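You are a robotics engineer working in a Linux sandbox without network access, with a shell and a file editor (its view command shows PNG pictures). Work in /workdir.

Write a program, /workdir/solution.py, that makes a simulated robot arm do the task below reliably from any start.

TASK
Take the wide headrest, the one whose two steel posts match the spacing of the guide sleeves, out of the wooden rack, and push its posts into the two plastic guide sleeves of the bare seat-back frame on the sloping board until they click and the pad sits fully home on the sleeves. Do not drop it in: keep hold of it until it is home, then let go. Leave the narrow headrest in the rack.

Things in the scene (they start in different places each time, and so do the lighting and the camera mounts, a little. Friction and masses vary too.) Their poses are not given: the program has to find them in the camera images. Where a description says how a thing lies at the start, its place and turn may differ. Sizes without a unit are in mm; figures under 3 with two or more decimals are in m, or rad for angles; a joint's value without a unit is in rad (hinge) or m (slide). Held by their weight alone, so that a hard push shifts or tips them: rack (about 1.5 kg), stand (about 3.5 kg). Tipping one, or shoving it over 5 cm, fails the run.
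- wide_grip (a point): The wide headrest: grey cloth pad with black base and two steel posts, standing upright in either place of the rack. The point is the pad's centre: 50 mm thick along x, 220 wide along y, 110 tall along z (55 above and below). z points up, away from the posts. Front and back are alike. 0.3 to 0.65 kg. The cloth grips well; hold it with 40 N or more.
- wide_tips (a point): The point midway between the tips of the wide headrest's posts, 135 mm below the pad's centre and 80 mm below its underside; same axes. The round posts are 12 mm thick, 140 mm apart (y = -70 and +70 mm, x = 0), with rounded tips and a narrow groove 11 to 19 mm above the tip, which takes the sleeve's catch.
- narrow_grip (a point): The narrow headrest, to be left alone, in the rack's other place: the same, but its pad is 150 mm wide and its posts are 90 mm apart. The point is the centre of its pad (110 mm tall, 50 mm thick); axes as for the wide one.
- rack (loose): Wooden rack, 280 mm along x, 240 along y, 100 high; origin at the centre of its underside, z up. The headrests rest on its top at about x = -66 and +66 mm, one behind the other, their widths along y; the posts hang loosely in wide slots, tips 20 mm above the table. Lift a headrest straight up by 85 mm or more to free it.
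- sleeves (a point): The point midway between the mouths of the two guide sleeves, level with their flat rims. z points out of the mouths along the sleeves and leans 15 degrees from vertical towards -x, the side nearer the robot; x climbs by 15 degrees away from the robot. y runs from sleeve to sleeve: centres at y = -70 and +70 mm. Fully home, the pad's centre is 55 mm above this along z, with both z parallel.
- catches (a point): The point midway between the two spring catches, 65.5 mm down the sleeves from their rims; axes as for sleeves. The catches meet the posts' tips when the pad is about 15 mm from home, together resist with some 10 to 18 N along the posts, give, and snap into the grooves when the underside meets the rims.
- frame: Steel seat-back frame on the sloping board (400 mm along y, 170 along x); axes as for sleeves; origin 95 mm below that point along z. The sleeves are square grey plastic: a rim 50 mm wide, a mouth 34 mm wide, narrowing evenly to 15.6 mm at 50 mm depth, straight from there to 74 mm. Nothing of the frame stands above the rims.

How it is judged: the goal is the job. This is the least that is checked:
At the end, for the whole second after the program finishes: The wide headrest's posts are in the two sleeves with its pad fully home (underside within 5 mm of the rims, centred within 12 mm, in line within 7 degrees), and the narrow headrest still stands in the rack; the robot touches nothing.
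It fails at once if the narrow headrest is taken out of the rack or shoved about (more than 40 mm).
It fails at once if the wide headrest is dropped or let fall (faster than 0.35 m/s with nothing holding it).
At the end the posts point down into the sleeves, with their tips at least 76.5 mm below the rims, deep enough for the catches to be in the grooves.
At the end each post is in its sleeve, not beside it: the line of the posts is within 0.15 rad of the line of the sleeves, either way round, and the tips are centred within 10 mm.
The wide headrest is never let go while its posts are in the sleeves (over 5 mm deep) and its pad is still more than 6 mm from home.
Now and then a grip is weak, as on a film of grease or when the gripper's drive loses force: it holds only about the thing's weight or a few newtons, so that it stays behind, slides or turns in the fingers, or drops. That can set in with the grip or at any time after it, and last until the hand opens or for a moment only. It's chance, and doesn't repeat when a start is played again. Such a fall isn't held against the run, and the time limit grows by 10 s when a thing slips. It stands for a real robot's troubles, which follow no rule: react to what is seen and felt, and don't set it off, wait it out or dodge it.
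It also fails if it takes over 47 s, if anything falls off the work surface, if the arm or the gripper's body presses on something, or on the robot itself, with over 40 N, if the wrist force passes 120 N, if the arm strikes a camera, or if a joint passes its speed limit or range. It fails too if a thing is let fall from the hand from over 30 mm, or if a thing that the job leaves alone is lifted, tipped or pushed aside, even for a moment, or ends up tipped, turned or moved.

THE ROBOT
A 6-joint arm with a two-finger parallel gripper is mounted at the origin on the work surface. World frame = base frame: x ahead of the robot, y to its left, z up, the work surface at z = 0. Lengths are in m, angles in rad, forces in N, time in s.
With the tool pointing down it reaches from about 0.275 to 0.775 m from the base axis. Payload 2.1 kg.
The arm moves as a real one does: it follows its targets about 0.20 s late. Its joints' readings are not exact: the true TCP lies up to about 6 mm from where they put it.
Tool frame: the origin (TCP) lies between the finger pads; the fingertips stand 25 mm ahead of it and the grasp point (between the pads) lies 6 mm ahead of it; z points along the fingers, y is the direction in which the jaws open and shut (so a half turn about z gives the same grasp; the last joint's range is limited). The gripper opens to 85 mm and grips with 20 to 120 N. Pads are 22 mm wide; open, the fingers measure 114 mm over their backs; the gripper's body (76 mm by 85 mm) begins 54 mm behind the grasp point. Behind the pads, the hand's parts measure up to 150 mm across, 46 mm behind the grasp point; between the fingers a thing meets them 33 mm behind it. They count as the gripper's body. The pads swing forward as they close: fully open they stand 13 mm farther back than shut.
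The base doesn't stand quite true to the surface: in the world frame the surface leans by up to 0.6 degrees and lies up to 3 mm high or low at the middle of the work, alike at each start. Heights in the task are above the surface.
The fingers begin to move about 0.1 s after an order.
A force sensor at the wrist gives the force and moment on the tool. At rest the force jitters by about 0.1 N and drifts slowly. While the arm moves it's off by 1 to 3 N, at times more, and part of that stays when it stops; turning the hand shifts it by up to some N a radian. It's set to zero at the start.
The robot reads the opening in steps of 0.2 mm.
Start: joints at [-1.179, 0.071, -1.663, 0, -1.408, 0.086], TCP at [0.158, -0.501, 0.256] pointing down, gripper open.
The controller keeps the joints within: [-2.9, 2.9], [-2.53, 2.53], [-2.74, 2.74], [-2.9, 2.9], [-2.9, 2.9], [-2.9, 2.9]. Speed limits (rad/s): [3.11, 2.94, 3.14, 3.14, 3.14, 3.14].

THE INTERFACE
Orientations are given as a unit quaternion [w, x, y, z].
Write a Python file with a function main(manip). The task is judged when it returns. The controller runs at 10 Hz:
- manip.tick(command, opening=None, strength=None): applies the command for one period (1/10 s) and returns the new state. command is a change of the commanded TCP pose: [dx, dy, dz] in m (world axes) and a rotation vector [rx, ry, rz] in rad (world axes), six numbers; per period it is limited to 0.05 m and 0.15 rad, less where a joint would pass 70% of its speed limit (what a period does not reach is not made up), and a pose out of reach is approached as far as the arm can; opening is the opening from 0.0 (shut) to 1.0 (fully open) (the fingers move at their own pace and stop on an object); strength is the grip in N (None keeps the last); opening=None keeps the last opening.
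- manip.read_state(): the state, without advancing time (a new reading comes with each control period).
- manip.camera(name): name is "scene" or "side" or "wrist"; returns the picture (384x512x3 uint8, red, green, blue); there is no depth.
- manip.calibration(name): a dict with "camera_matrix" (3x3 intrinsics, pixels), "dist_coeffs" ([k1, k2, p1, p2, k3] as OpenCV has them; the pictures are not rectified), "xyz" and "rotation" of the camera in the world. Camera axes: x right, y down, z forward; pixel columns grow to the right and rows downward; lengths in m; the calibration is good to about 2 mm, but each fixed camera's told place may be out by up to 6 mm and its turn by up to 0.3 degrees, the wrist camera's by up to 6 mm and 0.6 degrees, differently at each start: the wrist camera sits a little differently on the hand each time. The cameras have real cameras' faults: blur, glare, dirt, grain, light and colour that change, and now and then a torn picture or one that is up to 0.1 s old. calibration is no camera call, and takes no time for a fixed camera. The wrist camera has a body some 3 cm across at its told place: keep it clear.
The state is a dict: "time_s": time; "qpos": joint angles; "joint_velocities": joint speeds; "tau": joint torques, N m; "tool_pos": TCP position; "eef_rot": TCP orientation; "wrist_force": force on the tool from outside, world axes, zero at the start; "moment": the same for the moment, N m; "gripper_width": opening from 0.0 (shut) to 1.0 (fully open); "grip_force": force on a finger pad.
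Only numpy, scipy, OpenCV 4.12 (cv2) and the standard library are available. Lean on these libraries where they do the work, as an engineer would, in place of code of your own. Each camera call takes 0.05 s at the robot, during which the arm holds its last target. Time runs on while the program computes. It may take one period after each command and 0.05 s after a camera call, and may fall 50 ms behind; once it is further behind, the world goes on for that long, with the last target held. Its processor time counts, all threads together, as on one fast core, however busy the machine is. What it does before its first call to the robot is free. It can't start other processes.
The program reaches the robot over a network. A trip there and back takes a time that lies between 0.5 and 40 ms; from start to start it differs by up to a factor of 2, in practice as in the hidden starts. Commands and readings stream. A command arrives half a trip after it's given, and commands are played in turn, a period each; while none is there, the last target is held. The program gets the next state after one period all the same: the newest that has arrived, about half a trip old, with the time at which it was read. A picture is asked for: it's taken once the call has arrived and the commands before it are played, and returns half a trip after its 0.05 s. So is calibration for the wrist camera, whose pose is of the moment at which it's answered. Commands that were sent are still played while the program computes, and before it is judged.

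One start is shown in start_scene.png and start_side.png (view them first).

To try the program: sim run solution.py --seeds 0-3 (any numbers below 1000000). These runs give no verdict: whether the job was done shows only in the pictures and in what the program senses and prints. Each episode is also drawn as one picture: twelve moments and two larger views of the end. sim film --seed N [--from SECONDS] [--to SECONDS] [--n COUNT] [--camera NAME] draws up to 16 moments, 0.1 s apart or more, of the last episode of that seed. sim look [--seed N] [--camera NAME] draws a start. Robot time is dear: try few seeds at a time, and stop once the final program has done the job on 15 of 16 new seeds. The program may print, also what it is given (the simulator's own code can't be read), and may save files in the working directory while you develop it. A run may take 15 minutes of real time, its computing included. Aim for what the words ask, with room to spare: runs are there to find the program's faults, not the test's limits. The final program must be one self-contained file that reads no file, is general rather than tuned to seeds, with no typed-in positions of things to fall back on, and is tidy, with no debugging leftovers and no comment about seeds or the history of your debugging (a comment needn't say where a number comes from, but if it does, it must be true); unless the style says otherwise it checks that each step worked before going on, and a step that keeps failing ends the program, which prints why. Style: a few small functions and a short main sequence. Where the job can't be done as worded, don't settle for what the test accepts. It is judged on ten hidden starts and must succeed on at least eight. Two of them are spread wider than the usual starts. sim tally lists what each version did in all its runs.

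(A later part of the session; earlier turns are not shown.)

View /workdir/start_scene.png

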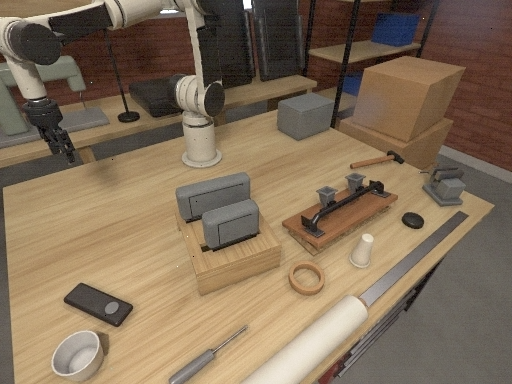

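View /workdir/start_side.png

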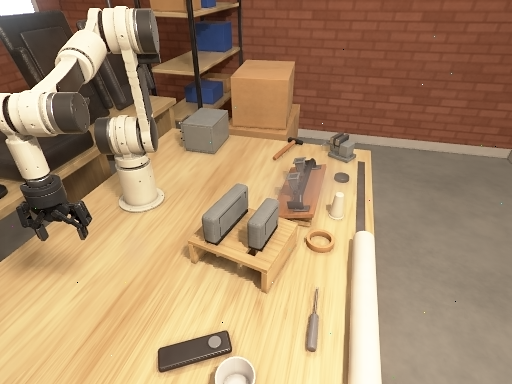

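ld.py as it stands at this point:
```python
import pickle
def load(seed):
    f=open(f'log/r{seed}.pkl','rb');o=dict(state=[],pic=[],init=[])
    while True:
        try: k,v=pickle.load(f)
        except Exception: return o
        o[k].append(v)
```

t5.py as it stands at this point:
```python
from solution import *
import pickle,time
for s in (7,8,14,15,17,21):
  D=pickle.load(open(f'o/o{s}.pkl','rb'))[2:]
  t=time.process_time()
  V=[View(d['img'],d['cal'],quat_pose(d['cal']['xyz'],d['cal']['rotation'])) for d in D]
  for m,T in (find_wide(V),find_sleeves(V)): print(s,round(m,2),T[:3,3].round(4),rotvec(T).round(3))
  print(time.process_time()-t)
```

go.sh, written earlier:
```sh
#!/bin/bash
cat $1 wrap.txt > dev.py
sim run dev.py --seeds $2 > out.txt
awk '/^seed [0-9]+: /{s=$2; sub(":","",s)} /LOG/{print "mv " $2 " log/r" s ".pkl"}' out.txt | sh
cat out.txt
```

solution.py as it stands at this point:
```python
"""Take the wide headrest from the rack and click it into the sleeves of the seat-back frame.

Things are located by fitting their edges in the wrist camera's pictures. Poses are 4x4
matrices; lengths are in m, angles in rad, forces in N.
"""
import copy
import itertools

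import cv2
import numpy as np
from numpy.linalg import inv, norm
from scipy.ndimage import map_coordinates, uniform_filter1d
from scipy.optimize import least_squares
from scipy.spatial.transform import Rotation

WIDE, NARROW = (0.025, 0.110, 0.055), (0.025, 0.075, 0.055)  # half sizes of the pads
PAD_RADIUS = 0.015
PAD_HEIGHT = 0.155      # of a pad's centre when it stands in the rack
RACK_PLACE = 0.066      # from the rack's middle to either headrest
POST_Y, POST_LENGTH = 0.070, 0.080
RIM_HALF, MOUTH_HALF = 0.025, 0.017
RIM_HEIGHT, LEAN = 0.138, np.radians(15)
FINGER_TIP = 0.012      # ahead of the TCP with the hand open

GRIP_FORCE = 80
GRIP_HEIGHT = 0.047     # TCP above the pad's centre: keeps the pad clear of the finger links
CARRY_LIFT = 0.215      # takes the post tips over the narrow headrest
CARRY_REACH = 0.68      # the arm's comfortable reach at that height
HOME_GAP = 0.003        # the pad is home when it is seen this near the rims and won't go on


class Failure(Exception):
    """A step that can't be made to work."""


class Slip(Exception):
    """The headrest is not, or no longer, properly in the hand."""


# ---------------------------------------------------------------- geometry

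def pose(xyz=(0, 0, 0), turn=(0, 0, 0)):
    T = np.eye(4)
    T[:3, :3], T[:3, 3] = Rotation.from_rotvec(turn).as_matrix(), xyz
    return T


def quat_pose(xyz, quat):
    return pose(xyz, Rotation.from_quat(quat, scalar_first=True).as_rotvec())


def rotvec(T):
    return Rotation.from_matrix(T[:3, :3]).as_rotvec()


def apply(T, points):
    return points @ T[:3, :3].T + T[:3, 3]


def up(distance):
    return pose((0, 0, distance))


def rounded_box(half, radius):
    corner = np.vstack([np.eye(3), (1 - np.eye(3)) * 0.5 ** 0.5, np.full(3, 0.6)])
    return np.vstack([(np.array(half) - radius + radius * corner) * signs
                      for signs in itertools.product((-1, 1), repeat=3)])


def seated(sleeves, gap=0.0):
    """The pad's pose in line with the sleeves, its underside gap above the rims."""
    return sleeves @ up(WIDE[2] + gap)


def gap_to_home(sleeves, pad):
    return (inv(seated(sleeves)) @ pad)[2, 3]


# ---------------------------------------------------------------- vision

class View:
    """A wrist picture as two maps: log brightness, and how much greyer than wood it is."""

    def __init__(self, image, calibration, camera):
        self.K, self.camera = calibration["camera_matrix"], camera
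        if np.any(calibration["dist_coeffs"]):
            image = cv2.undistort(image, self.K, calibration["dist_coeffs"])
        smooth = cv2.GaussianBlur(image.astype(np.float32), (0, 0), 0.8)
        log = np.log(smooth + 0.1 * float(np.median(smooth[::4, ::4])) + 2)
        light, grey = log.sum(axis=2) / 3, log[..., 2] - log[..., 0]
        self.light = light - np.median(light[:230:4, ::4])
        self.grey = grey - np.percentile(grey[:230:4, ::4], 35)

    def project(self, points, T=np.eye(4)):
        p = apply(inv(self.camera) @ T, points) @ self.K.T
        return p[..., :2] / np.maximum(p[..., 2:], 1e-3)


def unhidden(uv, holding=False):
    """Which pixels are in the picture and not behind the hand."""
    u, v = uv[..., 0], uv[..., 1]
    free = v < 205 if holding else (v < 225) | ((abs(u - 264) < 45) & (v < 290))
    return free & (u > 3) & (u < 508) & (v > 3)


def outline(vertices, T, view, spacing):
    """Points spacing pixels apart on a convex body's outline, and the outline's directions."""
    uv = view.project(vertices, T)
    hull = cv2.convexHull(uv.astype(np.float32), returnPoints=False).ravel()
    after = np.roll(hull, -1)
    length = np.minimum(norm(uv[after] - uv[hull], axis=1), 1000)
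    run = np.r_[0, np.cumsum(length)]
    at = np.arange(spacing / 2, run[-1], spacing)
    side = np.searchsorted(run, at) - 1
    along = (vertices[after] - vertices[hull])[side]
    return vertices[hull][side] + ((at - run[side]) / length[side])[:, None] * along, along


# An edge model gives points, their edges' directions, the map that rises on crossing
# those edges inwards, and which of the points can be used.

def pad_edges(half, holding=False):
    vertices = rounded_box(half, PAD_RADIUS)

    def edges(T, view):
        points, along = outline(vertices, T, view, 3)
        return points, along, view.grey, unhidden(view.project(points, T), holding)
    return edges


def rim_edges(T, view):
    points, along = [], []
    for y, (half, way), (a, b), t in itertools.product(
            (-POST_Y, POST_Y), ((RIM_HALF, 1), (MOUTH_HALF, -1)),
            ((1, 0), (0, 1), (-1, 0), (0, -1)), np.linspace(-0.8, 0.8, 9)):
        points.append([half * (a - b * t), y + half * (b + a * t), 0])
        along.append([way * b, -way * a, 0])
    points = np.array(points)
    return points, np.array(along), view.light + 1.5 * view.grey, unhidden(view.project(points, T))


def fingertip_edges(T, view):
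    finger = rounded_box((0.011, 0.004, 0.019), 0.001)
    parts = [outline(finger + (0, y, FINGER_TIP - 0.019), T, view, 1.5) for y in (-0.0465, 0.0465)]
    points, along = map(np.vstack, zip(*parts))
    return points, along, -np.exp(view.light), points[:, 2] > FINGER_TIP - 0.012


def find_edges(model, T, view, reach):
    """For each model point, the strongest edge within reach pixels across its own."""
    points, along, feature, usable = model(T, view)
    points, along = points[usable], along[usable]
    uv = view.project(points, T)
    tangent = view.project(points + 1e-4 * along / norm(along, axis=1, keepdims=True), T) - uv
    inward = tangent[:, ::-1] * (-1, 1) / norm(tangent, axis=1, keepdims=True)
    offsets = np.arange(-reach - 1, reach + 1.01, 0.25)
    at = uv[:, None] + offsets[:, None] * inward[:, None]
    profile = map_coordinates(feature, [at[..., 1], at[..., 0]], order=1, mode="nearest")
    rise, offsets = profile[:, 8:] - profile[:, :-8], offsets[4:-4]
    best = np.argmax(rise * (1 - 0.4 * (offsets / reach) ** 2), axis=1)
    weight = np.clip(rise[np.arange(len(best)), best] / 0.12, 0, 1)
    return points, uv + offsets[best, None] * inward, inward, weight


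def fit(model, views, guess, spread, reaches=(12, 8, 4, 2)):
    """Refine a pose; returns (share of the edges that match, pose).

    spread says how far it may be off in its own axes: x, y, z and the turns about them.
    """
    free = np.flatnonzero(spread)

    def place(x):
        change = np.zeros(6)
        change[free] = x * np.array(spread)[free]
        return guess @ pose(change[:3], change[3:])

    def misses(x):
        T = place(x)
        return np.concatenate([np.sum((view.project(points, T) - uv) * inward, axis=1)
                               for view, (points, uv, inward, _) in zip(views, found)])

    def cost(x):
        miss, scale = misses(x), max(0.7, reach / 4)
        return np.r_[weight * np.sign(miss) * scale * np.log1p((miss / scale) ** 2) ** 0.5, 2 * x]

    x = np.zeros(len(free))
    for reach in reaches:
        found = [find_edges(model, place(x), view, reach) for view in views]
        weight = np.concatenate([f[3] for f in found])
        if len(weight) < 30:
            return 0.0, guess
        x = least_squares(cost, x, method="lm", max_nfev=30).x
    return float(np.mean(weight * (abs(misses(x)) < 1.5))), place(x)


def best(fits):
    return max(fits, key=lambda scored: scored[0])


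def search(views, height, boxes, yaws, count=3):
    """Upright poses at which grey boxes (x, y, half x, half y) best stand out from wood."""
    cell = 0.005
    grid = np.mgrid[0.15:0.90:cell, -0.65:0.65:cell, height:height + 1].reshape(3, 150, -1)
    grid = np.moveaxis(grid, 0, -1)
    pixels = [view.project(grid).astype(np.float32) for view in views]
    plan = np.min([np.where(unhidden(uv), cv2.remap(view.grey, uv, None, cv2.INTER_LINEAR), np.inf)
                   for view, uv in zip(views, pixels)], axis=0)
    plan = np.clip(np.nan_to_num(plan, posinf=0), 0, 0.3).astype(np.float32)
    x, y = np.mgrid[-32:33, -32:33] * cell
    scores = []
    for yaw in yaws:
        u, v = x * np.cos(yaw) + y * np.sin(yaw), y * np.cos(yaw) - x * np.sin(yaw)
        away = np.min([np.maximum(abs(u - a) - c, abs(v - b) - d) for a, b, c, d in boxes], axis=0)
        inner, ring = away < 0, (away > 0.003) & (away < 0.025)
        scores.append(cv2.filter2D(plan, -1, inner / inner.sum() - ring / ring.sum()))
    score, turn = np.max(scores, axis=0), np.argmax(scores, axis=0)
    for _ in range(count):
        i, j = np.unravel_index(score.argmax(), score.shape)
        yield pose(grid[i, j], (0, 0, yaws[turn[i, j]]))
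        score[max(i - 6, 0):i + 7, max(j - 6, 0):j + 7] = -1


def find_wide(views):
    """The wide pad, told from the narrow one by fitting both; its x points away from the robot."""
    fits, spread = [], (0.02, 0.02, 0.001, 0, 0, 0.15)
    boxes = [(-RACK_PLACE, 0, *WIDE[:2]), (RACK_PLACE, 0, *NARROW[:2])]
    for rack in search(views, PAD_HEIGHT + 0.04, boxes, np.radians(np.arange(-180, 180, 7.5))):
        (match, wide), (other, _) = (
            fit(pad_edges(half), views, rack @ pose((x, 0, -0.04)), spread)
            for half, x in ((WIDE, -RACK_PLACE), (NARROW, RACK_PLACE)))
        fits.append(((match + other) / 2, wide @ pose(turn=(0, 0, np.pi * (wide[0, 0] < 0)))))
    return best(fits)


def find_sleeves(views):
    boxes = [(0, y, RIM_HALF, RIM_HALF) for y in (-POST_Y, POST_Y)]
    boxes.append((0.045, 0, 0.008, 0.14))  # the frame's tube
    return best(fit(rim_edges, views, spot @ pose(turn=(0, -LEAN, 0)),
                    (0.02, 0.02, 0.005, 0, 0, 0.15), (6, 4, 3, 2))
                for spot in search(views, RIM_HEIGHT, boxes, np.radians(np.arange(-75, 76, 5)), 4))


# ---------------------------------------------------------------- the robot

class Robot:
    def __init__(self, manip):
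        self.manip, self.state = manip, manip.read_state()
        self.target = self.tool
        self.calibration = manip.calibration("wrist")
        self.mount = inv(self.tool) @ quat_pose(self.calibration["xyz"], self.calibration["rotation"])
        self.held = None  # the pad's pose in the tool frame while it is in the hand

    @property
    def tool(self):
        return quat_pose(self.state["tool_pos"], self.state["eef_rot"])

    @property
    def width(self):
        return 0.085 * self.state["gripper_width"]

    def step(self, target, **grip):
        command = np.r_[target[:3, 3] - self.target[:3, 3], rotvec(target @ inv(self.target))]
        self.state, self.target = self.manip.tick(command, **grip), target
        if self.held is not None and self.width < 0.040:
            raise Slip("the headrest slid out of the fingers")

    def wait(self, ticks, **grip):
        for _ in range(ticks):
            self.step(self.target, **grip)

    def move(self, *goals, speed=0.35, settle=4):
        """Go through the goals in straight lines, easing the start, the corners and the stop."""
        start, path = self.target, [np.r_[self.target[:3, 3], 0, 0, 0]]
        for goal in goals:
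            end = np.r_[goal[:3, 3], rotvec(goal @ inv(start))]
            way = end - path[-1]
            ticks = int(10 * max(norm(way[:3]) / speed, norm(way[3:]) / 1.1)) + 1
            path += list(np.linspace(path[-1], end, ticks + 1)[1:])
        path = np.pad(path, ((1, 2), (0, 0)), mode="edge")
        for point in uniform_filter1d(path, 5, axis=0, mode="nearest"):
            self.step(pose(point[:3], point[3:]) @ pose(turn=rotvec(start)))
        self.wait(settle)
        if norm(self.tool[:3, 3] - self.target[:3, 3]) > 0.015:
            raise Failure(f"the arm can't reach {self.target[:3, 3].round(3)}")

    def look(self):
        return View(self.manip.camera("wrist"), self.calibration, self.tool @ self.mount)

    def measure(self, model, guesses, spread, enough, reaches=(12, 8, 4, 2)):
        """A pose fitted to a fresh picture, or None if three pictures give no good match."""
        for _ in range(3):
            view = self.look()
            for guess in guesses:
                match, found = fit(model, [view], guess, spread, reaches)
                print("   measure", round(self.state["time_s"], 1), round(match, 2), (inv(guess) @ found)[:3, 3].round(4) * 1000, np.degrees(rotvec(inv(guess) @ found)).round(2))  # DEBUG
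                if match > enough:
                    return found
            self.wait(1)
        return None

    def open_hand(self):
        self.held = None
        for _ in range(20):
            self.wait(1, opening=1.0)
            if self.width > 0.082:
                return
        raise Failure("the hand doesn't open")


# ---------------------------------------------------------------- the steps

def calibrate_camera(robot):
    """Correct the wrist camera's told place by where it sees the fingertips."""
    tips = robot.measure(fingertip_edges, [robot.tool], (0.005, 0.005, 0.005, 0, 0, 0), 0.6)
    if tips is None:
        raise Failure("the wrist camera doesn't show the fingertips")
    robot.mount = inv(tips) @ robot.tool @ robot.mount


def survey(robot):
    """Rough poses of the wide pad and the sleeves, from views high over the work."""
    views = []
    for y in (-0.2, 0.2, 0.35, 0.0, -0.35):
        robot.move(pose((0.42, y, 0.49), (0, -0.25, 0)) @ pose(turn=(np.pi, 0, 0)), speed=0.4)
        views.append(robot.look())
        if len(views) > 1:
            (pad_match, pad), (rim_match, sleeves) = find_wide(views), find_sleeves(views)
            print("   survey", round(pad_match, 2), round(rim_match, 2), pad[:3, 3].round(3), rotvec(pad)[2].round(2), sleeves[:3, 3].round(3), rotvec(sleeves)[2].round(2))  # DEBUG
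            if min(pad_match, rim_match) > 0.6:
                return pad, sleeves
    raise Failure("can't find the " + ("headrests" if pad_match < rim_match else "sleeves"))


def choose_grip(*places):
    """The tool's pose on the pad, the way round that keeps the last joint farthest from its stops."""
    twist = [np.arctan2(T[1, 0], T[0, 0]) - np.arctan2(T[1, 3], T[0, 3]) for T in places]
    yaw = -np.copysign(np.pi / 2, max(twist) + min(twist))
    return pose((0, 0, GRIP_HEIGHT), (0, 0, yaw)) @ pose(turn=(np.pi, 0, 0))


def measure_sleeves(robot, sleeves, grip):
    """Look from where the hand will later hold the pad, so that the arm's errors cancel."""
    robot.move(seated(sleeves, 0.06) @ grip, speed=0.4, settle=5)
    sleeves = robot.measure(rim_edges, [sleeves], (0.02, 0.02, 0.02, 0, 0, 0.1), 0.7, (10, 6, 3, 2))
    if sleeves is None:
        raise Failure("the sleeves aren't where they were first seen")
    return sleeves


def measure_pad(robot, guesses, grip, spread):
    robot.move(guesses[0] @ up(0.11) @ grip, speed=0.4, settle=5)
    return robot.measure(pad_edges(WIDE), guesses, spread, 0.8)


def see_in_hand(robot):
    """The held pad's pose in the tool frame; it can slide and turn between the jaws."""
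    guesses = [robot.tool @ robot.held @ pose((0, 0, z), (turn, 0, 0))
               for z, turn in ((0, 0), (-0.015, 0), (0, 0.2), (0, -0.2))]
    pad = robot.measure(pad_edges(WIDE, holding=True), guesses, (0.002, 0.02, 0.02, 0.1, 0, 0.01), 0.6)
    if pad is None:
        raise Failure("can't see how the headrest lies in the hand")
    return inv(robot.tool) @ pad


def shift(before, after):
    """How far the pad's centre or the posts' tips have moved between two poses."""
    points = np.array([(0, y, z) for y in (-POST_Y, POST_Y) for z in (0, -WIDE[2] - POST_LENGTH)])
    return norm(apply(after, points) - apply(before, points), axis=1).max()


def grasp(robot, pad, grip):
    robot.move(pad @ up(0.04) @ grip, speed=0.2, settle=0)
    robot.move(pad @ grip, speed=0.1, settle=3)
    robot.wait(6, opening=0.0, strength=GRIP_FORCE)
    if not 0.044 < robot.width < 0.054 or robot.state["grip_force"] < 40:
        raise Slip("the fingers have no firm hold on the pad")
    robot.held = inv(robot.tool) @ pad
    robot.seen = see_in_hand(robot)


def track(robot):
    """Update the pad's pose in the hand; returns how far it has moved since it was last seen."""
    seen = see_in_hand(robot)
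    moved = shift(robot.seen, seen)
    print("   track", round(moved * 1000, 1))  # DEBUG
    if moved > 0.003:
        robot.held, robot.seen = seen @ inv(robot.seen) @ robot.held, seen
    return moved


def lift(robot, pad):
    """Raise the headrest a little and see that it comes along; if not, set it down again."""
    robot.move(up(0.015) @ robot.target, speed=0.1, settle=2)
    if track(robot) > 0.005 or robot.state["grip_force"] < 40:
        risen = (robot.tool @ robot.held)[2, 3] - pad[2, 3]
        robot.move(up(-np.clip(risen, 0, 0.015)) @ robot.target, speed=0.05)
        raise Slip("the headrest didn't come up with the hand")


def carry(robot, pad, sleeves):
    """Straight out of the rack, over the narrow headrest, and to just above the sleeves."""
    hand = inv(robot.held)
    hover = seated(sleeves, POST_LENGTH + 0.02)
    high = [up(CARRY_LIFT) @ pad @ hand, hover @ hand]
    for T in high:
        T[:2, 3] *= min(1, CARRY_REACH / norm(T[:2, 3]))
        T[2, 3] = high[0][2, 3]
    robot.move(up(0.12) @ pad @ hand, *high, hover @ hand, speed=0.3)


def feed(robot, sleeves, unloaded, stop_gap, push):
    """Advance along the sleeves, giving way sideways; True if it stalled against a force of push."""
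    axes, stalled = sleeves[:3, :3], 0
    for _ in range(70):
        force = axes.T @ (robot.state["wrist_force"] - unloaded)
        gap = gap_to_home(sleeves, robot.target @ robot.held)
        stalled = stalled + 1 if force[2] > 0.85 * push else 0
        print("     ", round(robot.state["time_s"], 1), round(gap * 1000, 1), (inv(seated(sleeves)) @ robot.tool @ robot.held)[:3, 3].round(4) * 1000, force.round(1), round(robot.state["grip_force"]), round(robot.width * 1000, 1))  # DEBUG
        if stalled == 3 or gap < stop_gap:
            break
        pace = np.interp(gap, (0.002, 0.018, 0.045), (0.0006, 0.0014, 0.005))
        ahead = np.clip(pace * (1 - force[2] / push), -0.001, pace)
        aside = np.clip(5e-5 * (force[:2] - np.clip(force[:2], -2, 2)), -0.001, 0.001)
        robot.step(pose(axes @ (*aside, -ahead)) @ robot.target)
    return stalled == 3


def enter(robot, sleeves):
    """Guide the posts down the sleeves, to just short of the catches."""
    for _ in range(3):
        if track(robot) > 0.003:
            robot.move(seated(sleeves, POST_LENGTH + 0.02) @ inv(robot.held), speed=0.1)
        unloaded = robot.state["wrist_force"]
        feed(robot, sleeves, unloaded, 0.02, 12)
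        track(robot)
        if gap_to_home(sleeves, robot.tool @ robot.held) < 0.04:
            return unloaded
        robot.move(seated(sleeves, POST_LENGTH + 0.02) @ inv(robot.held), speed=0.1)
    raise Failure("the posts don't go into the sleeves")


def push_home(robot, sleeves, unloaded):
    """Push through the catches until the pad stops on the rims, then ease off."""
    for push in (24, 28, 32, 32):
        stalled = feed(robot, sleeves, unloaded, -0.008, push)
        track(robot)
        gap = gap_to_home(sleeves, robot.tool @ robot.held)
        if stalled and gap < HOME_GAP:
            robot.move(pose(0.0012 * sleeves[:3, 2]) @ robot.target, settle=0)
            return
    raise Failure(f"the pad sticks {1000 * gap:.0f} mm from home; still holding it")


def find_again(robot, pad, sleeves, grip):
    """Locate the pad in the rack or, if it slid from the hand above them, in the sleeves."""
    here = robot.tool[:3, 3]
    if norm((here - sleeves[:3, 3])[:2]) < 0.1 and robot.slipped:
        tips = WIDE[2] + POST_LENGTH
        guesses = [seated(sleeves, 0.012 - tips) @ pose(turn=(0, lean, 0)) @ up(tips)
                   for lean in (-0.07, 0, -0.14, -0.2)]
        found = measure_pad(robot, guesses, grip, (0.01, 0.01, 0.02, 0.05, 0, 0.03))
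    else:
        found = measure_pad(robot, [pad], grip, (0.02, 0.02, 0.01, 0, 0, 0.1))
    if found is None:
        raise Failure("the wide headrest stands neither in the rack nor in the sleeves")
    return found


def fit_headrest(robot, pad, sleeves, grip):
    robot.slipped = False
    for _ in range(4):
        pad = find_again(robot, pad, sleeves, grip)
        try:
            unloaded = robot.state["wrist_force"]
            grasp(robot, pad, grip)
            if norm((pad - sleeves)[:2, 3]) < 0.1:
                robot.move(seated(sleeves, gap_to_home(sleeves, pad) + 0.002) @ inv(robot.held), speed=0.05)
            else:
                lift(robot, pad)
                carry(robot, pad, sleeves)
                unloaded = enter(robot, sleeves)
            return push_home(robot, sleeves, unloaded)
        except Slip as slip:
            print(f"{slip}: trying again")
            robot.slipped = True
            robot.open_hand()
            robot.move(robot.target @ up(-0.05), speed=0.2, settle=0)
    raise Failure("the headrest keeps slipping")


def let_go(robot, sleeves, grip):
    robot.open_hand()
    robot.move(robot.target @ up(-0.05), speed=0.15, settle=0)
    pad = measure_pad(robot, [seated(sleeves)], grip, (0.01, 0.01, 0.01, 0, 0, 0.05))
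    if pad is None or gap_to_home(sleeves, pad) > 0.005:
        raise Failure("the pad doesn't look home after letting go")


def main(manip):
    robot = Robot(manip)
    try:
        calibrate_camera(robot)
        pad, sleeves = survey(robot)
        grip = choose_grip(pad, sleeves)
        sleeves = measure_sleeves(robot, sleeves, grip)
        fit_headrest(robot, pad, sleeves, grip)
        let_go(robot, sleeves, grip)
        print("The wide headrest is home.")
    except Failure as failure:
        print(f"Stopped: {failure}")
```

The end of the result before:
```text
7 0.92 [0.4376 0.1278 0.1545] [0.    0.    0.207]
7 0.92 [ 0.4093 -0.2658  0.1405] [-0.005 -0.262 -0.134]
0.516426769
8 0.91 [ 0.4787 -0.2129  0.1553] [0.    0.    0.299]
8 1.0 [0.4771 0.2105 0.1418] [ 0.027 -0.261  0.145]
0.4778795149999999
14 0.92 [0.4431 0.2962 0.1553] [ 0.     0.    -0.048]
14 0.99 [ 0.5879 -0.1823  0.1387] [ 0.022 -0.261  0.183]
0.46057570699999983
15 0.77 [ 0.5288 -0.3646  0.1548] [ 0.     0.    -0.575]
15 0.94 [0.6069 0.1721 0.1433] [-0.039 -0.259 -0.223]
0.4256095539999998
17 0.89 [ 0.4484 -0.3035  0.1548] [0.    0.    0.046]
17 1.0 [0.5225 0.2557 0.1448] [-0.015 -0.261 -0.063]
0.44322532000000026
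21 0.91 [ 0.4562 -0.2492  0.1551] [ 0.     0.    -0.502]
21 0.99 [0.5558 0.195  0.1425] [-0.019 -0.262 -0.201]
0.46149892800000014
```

```bash
cd /workdir; python3 - <<'E'
s=open('solution.py').read()
s=s.replace('''def seated(sleeves, gap=0.0):''','''def leaning(T):
    """The sleeves' pose at T's place and heading: y level, z leaning towards the robot."""
    return pose(T[:3, 3], (0, 0, np.arctan2(-T[0, 1], T[1, 1]))) @ pose(turn=(0, -LEAN, 0))


def seated(sleeves, gap=0.0):''')
s=s.replace("spot @ pose(turn=(0, -LEAN, 0)),\n                    (0.02","leaning(spot), (0.02")
s=s.replace("                return pad, sleeves","                return pad, leaning(sleeves)")
s=s.replace("""first seen")
    return sleeves""","""first seen")
    return leaning(sleeves)""")
open('solution.py','w').write(s)
E
./go.sh solution.py 15 
```

```text
seed 15: ran (27.77 s, 0.47 s of it while the program computed)
  peaks (forces smoothed over 0.04 s; joint_speed as a share of its limit): {'wrist_N': 22.77, 'joint_speed': 0.35}
  printed:
    LOG log/ab0747.pkl
       measure 0.0 0.94 [-0.8 -4.5 -5.6] [ 0. -0.  0.]
       survey 0.79 0.97 [ 0.527 -0.37   0.155] -0.58 [0.607 0.167 0.14 ] -0.22
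       measure 6.8 0.98 [ 3.2 -1.  -7.2] [ 0.   -0.    0.22]
       measure 9.2 1.0 [ 5.6  3.  -5.9] [0.   0.   0.37]
       measure 11.8 1.0 [0.3 0.1 3.1] [-1.62 -0.   -0.23]
       measure 12.7 0.98 [0.2 0.2 2.7] [-1.49  0.   -0.25]
       track 0.8
       measure 16.6 0.89 [ 0.4  2.  -0.8] [ 0.56  0.   -0.15]
       track 9.6
          17.6 100.0 [ 2.000e-01 -1.000e-01  1.003e+02] [0. 0. 0.] 83 47.8
          17.6 95.0 [  0.2  -0.2 100.4] [-0.2  0.1  0.3] 83 47.8
          17.8 90.1 [ 0.5  0.2 99.5] [0.4 0.  0.6] 83 47.8
          17.9 85.4 [ 0.3  0.6 95.7] [-0.8 -0.1  0.4] 83 47.8
          17.9 80.5 [ 0.   0.3 90.7] [0.1 0.4 1.1] 83 47.8
          18.1 76.0 [ 0.1  0.1 85.9] [-0.5  0.4  1.6] 83 47.8
          18.1 71.7 [ 0.1 -0.1 81.2] [-0.3 -0.  -0.1] 83 47.8
          18.2 66.7 [ 0.2 -0.1 76.7] [ 0.2 -0.6 -0.3] 83 47.8
          18.4 61.7 [ 0.2 -0.1 72.1] [0.1 0.1 0.3] 83 47.8
          18.4 56.8 [ 0.2 -0.1 67.2] [ 0.1 -0.6  0.3] 83 47.8
          18.6 51.9 [ 0.2 -0.1 62.3] [-0.4 -0.  -0.2] 83 47.8
          18.6 46.9 [ 0.2 -0.1 57.4] [-0.1  0.7  0.4] 83 47.8
          18.8 42.1 [ 0.2 -0.1 52.5] [-0.1 -0.1  1.1] 83 47.8
          18.9 37.9 [ 0.2 -0.1 47.6] [-0.8  0.3  1.1] 83 47.8
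          18.9 34.2 [ 0.2 -0.  42.9] [-0.6  0.5  1. ] 83 47.8
          19.1 31.0 [ 0.2  0.1 38.8] [-0.1  0.5  0.8] 83 47.8
          19.1 28.0 [ 0.2  0.2 35.1] [0.4 1.3 1.1] 83 47.8
          19.2 25.5 [ 0.3  0.2 31.9] [-0.1  1.4  1.1] 83 47.8
          19.4 23.4 [ 0.3  0.2 28.9] [-0.   2.9  1.5] 83 47.8
          19.4 21.5 [ 0.3  0.2 26.4] [-0.2  2.7  1.3] 83 47.8
          19.6 19.9 [ 0.3  0.2 24.2] [-0.3  3.2  1.5] 83 47.8
       measure 19.6 0.91 [ 0.3 -0.1  5.6] [-1.62 -0.   -0.26]
       track 2.4
          19.6 19.9 [ 0.3  0.2 24.2] [-0.3  3.2  1.5] 83 47.8
          19.7 18.3 [ 0.2  0.2 21.2] [0.1 3.7 1.2] 83 47.8
          19.8 16.9 [ 0.2  0.2 20.1] [-0.3  3.7  1.7] 83 47.8
          19.9 15.7 [ 0.2  0.2 18.8] [-0.2  3.6  1.3] 83 47.8
          20.0 14.5 [ 0.2  0.2 17.5] [0.1 3.5 1.4] 83 47.8
          20.1 13.3 [ 0.2  0.3 16.2] [0.1 3.9 1.3] 83 47.8
          20.2 12.2 [ 0.2  0.3 14.9] [0.1 3.7 1.1] 83 47.8
          20.3 11.2 [ 0.2  0.4 13.8] [0.2 4.3 1.5] 83 47.8
          20.4 10.2 [ 0.2  0.5 12.7] [-0.2  4.7  3.4] 84 47.8
          20.5 9.3 [ 0.4  0.9 12.1] [-0.8  6.   8. ] 84 47.8
          20.6 8.7 [ 0.6  1.2 11.6] [-0.9  6.2  9.7] 84 47.8
          20.7 8.1 [ 0.8  1.4 10.8] [-0.3  5.9  8. ] 84 47.8
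          20.8 7.5 [ 0.8  1.5 10. ] [0.3 5.2 7.7] 84 47.8
          20.9 6.9 [0.8 1.5 9.4] [-0.1  4.5  7.6] 84 47.8
          21.0 6.3 [0.8 1.6 8.6] [0.2 4.4 6.8] 84 47.8
          21.1 5.7 [0.6 1.6 7.7] [0.3 3.2 5.1] 84 47.8
          21.2 5.1 [0.3 1.5 6.7] [0.4 3.8 4. ] 84 47.8
          21.3 4.5 [0.  1.5 5.9] [0.  3.2 3.5] 83 47.8
          21.4 3.9 [-0.2  1.5  5.2] [-0.7  3.5  2.6] 83 47.8
          21.5 3.3 [-0.3  1.6  4.5] [-1.6  3.5  2.6] 83 47.8
          21.6 2.7 [-0.3  1.7  3.9] [-1.7  2.8  2.5] 83 47.8
          21.7 2.1 [-0.2  1.8  3.4] [-2.1  2.7  2.2] 84 47.8
          21.8 1.5 [-0.2  2.   2.8] [-2.4  2.8  1.9] 83 47.8
          21.9 1.0 [-0.1  2.1  2.3] [-2.5  2.9  1.9] 83 47.8
          22.0 0.4 [-0.1  2.2  1.8] [-2.4  2.6  1.2] 83 47.8
          22.1 -0.1 [-0.   2.3  1.3] [-2.2  2.4  1.1] 83 47.8
          22.2 -0.7 [-0.   2.4  0.7] [-2.   2.9 -0.2] 83 47.8
          22.3 -1.3 [0.  2.5 0.1] [-1.3  3.8 -0.5] 83 47.8
          22.4 -1.9 [ 0.1  2.6 -0.4] [-0.9  3.9 -0.8] 83 47.8
          22.5 -2.5 [ 0.1  2.6 -1. ] [-0.7  4.2 -1.4] 83 47.8
          22.6 -3.1 [ 0.1  2.6 -1.6] [-0.7  3.3 -2.1] 84 47.8
          22.7 -3.7 [ 0.2  2.2 -2. ] [-1.6  0.9  1. ] 84 47.8
          22.8 -4.3 [ 0.3  2.1 -2.2] [-2.5 -1.1  7.6] 84 47.8
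          22.9 -4.7 [ 0.5  2.  -2.4] [-3.6 -3.2 13.1] 85 47.8
          23.0 -5.0 [ 0.6  1.9 -2.5] [-4.4 -3.9 15.8] 85 47.8
          23.1 -5.2 [ 0.7  1.9 -2.6] [-4.7 -4.9 17.9] 85 47.8
          23.2 -5.3 [ 0.8  1.8 -2.7] [-4.9 -5.5 20.1] 86 47.8
          23.3 -5.4 [ 0.8  1.6 -2.8] [-5.2 -5.9 23. ] 86 47.8
          23.4 -5.4 [ 0.8  1.5 -2.9] [-5.3 -6.1 26.5] 86 47.8
          23.5 -5.4 [ 0.8  1.5 -2.9] [-5.1 -5.3 26.9] 86 47.8
       measure 23.5 0.91 [ 0.2 -0.2  7.4] [-1.91 -0.   -0.18]
       track 4.7
       measure 26.4 0.93 [-0.1  0.7  2.1] [-0.   -0.   -0.38]
    The wide headrest is home.
seed 15 drawn, picture: /workdir/pics/film_13_15.png
1 run
```

```bash
cd /workdir; cat > t6.py <<'E'
from solution import *
from ld import load
import sys
L=load(sys.argv[1]);i0=L['init'][0];cal=i0['cal0']
tool=lambda s:quat_pose(s['tool_pos'],s['eef_rot'])
C=inv(tool(i0['s0']))@quat_pose(cal['xyz'],cal['rotation'])
W=L['pic']
m,T=fit(fingertip_edges,[View(W[0]['img'],cal,C)],np.eye(4),(.005,)*3+(0,0,0));C=inv(T)@C
R=[];R2=[]
G=inv(pose((0,0,GRIP_HEIGHT),(0,0,np.pi/2))@pose(turn=(np.pi,0,0)))
for p in W:
    if p['state']['gripper_width']>.9: continue
    v=View(p['img'],cal,C);M=pad_edges(WIDE,True)
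    m,T=fit(M,[v],G,(0.002, 0.02, 0.02, 0.1, 0, 0.01));print(p['state']['time_s'],m,(inv(G)@T)[:3,3].round(4)*1000,np.degrees(rotvec(inv(G)@T)).round(2))
    k=3;im=cv2.resize(p['img'][...,::-1],None,fx=k,fy=k,interpolation=cv2.INTER_CUBIC);im=np.clip(im*(100/im.mean()),0,255).astype('u1')
    g=cv2.cvtColor(cv2.resize(np.clip(80+300*v.grey,0,255).astype('u1'),None,fx=k,fy=k,interpolation=cv2.INTER_CUBIC),cv2.COLOR_GRAY2BGR)
    for a in find_edges(M,T,v,3)[1]:
        for i in (im,g): cv2.circle(i,tuple(int(round(t)) for t in (a+.5)*k-.5),1,(0,255,0),-1)
    R.append(im[100:700,600:1000]);R2.append(g[100:700,600:1000])
cv2.imwrite('m.png',np.vstack([np.hstack(R[:5]),np.hstack(R2[:5])]))
E
python3 t6.py 15
```

View /workdir/m.png

```text
11.8417 0.9966971278190613 [-0.   0.3  2.1] [-1.53  0.   -0.16]
12.7167 0.9831671118736267 [-0.1  0.4  1.9] [-1.58  0.   -0.25]
16.5833 0.8859221339225769 [ 0.1  2.  -1.5] [ 0.21  0.   -0.15]
19.55 0.9167980551719666 [0.  1.7 1.2] [ 0.13  0.   -0.2 ]
23.525 0.8970494270324707 [-0.1  1.7  2.7] [ 0.06  0.   -0.16]
```

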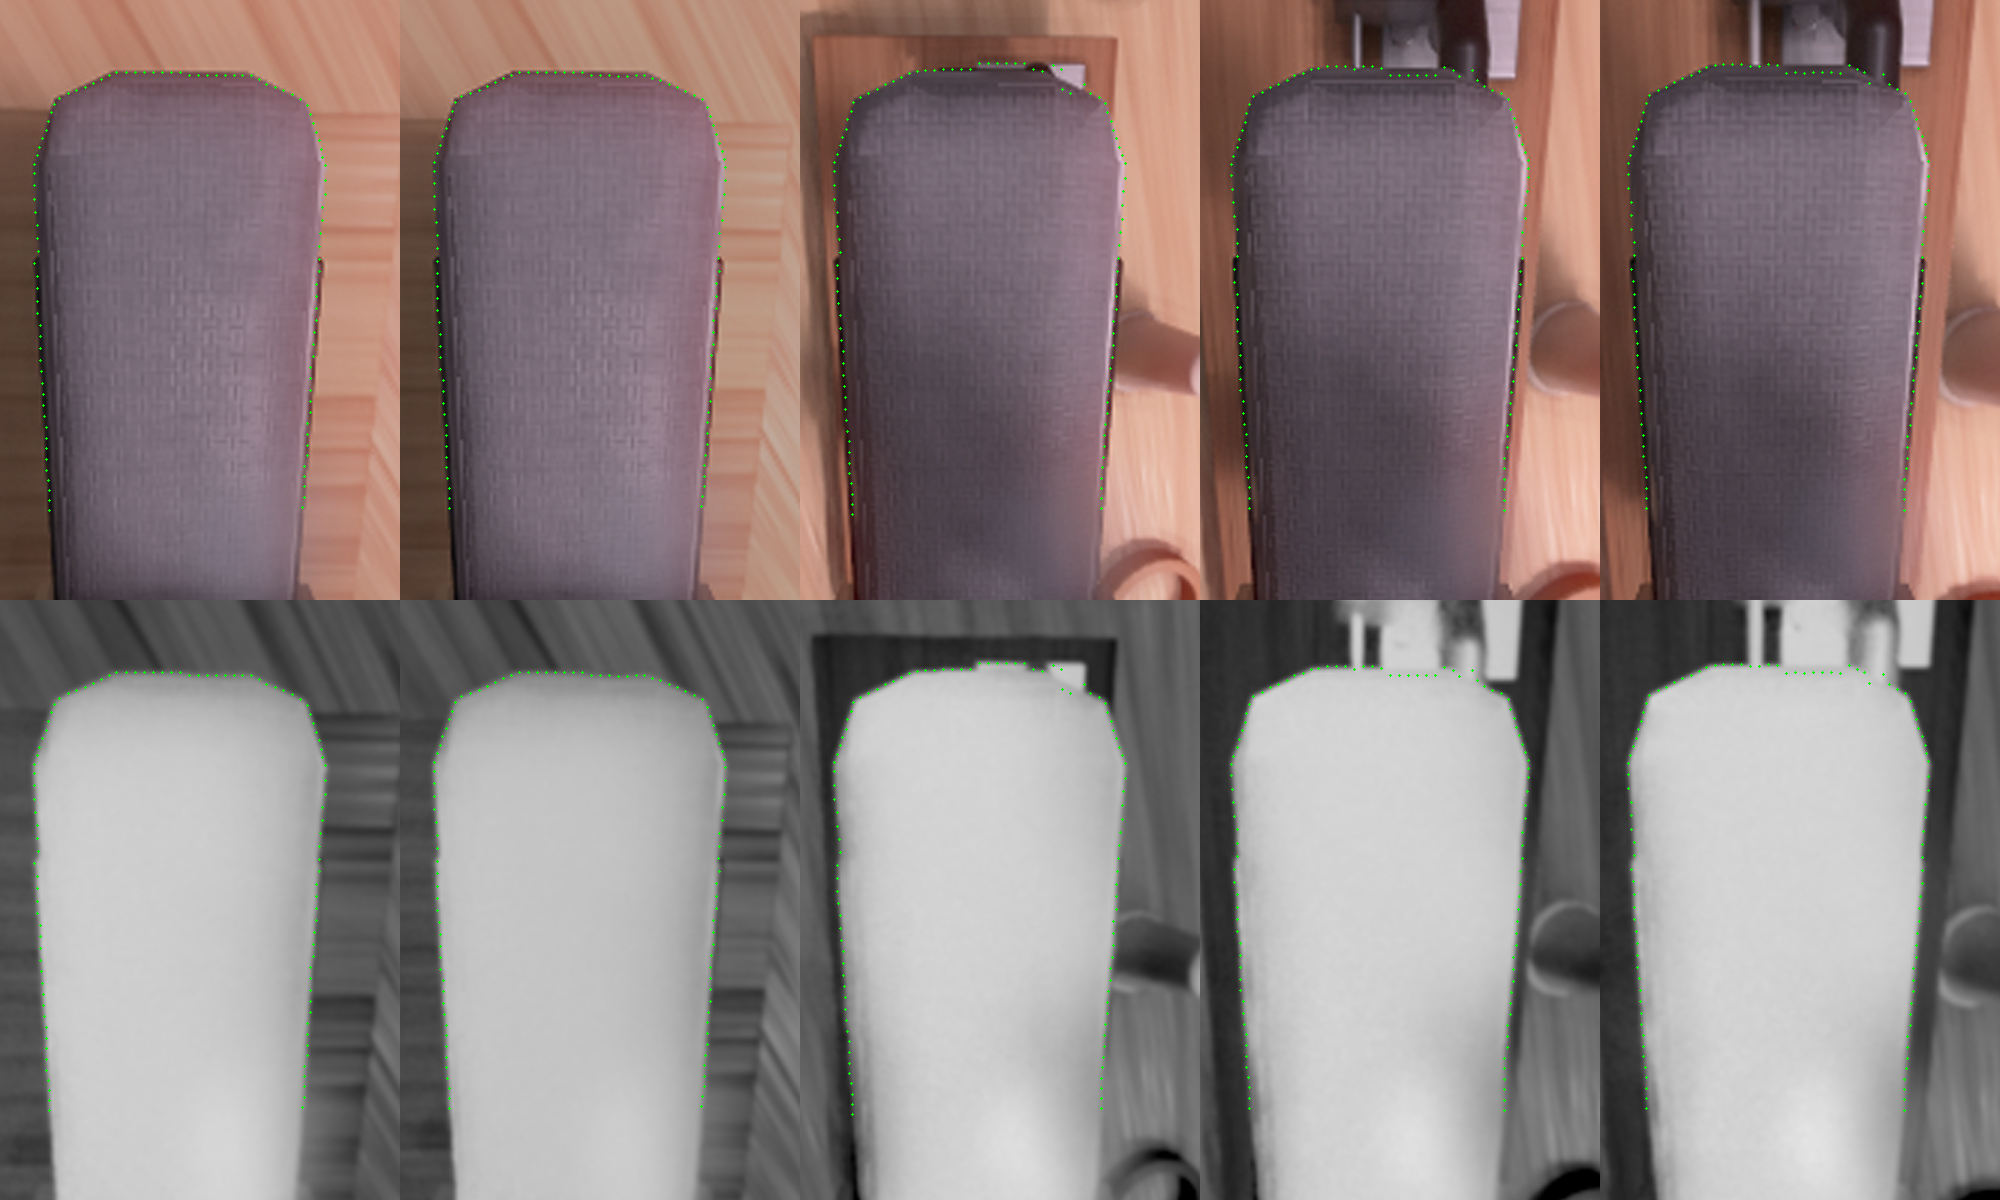

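```bash
cd /workdir; python3 - <<'E'
s=open('solution.py').read()
s=s.replace('''        self.grey = grey - np.percentile(grey[:230:4, ::4], 35)
''','''        wood = np.percentile(grey[:230:4, ::4], 35)
        self.grey = grey - wood
        red, blue = np.exp(log[..., 0]), np.exp(log[..., 2])
        self.tint = (blue * np.exp(-wood - 0.38) - red) / cv2.blur(red, (31, 31))
''')
s=s.replace("return points, along, view.grey, unhidden","return points, along, view.tint, unhidden")
open('solution.py','w').write(s)
s=open('t6.py').read()
s=s.replace("np.pi/2))","float(sys.argv[2])*np.pi/2))").replace("80+300*v.grey","200+300*v.tint").replace("    if p['state']['gr","    if p['name']!='wrist' or p['state']['gr")
open('t6.py','w').write(s)
E
for r in 7 7a 15; do python3 t6.py $r 1; done; python3 t5.py
```

View /workdir/m.png

```text
12.4083 1.0 [-0.3 -0.  10.5] [-2.83  0.    0.05]
13.375 1.0 [-0.2 -0.  10.5] [-2.9  0.   0.1]
14.7333 1.0 [-0.4  0.2  9.9] [-2.74  0.    0.  ]
17.8167 0.944491446018219 [-0.2 -0.1 10.8] [-3.32  0.    0.1 ]
24.3 0.8850973844528198 [-0.1 -0.2 10.9] [-3.3   0.    0.14]
12.4917 1.0 [-0.3  0.1 21. ] [-2.97  0.    0.02]
13.4583 1.0 [-0.3  0.1 21. ] [-2.99  0.    0.06]
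14.8167 1.0 [-0.4  0.5 19.9] [-2.15  0.    0.05]
17.9 0.982300877571106 [-0.3  0.  21.3] [-3.51  0.    0.05]
11.8417 0.999941349029541 [-0.1 -0.   3.5] [-2.13  0.   -0.22]
12.7167 0.9924372434616089 [-0.1  0.1  3.2] [-1.98  0.   -0.16]
16.5833 0.8907831907272339 [-0.1  1.2  0.9] [-0.81  0.   -0.19]
19.55 0.8980841040611267 [-0.   0.8  3.5] [-1.03  0.   -0.17]
23.525 0.8867624998092651 [-0.1  0.9  4.6] [-0.89  0.   -0.11]
7 0.91 [0.4371 0.1279 0.1545] [0.   0.   0.21]
7 0.92 [ 0.4093 -0.2658  0.1405] [-0.005 -0.262 -0.134]
0.550616642
8 0.95 [ 0.4786 -0.2125  0.1554] [0.    0.    0.301]
8 1.0 [0.4771 0.2105 0.1418] [ 0.027 -0.261  0.145]
0.46185691800000006
14 0.92 [0.4427 0.2963 0.1554] [ 0.     0.    -0.051]
14 0.99 [ 0.5879 -0.1823  0.1387] [ 0.022 -0.261  0.183]
0.5260600420000001
15 0.79 [ 0.5297 -0.3629  0.1549] [ 0.     0.    -0.573]
15 0.94 [0.6069 0.1721 0.1433] [-0.039 -0.259 -0.223]
0.4490331839999997
17 0.93 [ 0.4484 -0.3037  0.155 ] [0.    0.    0.047]
17 1.0 [0.5225 0.2557 0.1448] [-0.015 -0.261 -0.063]
0.43837524000000005
21 0.91 [ 0.4561 -0.2491  0.1552] [ 0.     0.    -0.501]
21 0.99 [0.5558 0.195  0.1425] [-0.019 -0.262 -0.201]
0.46576045799999966
```

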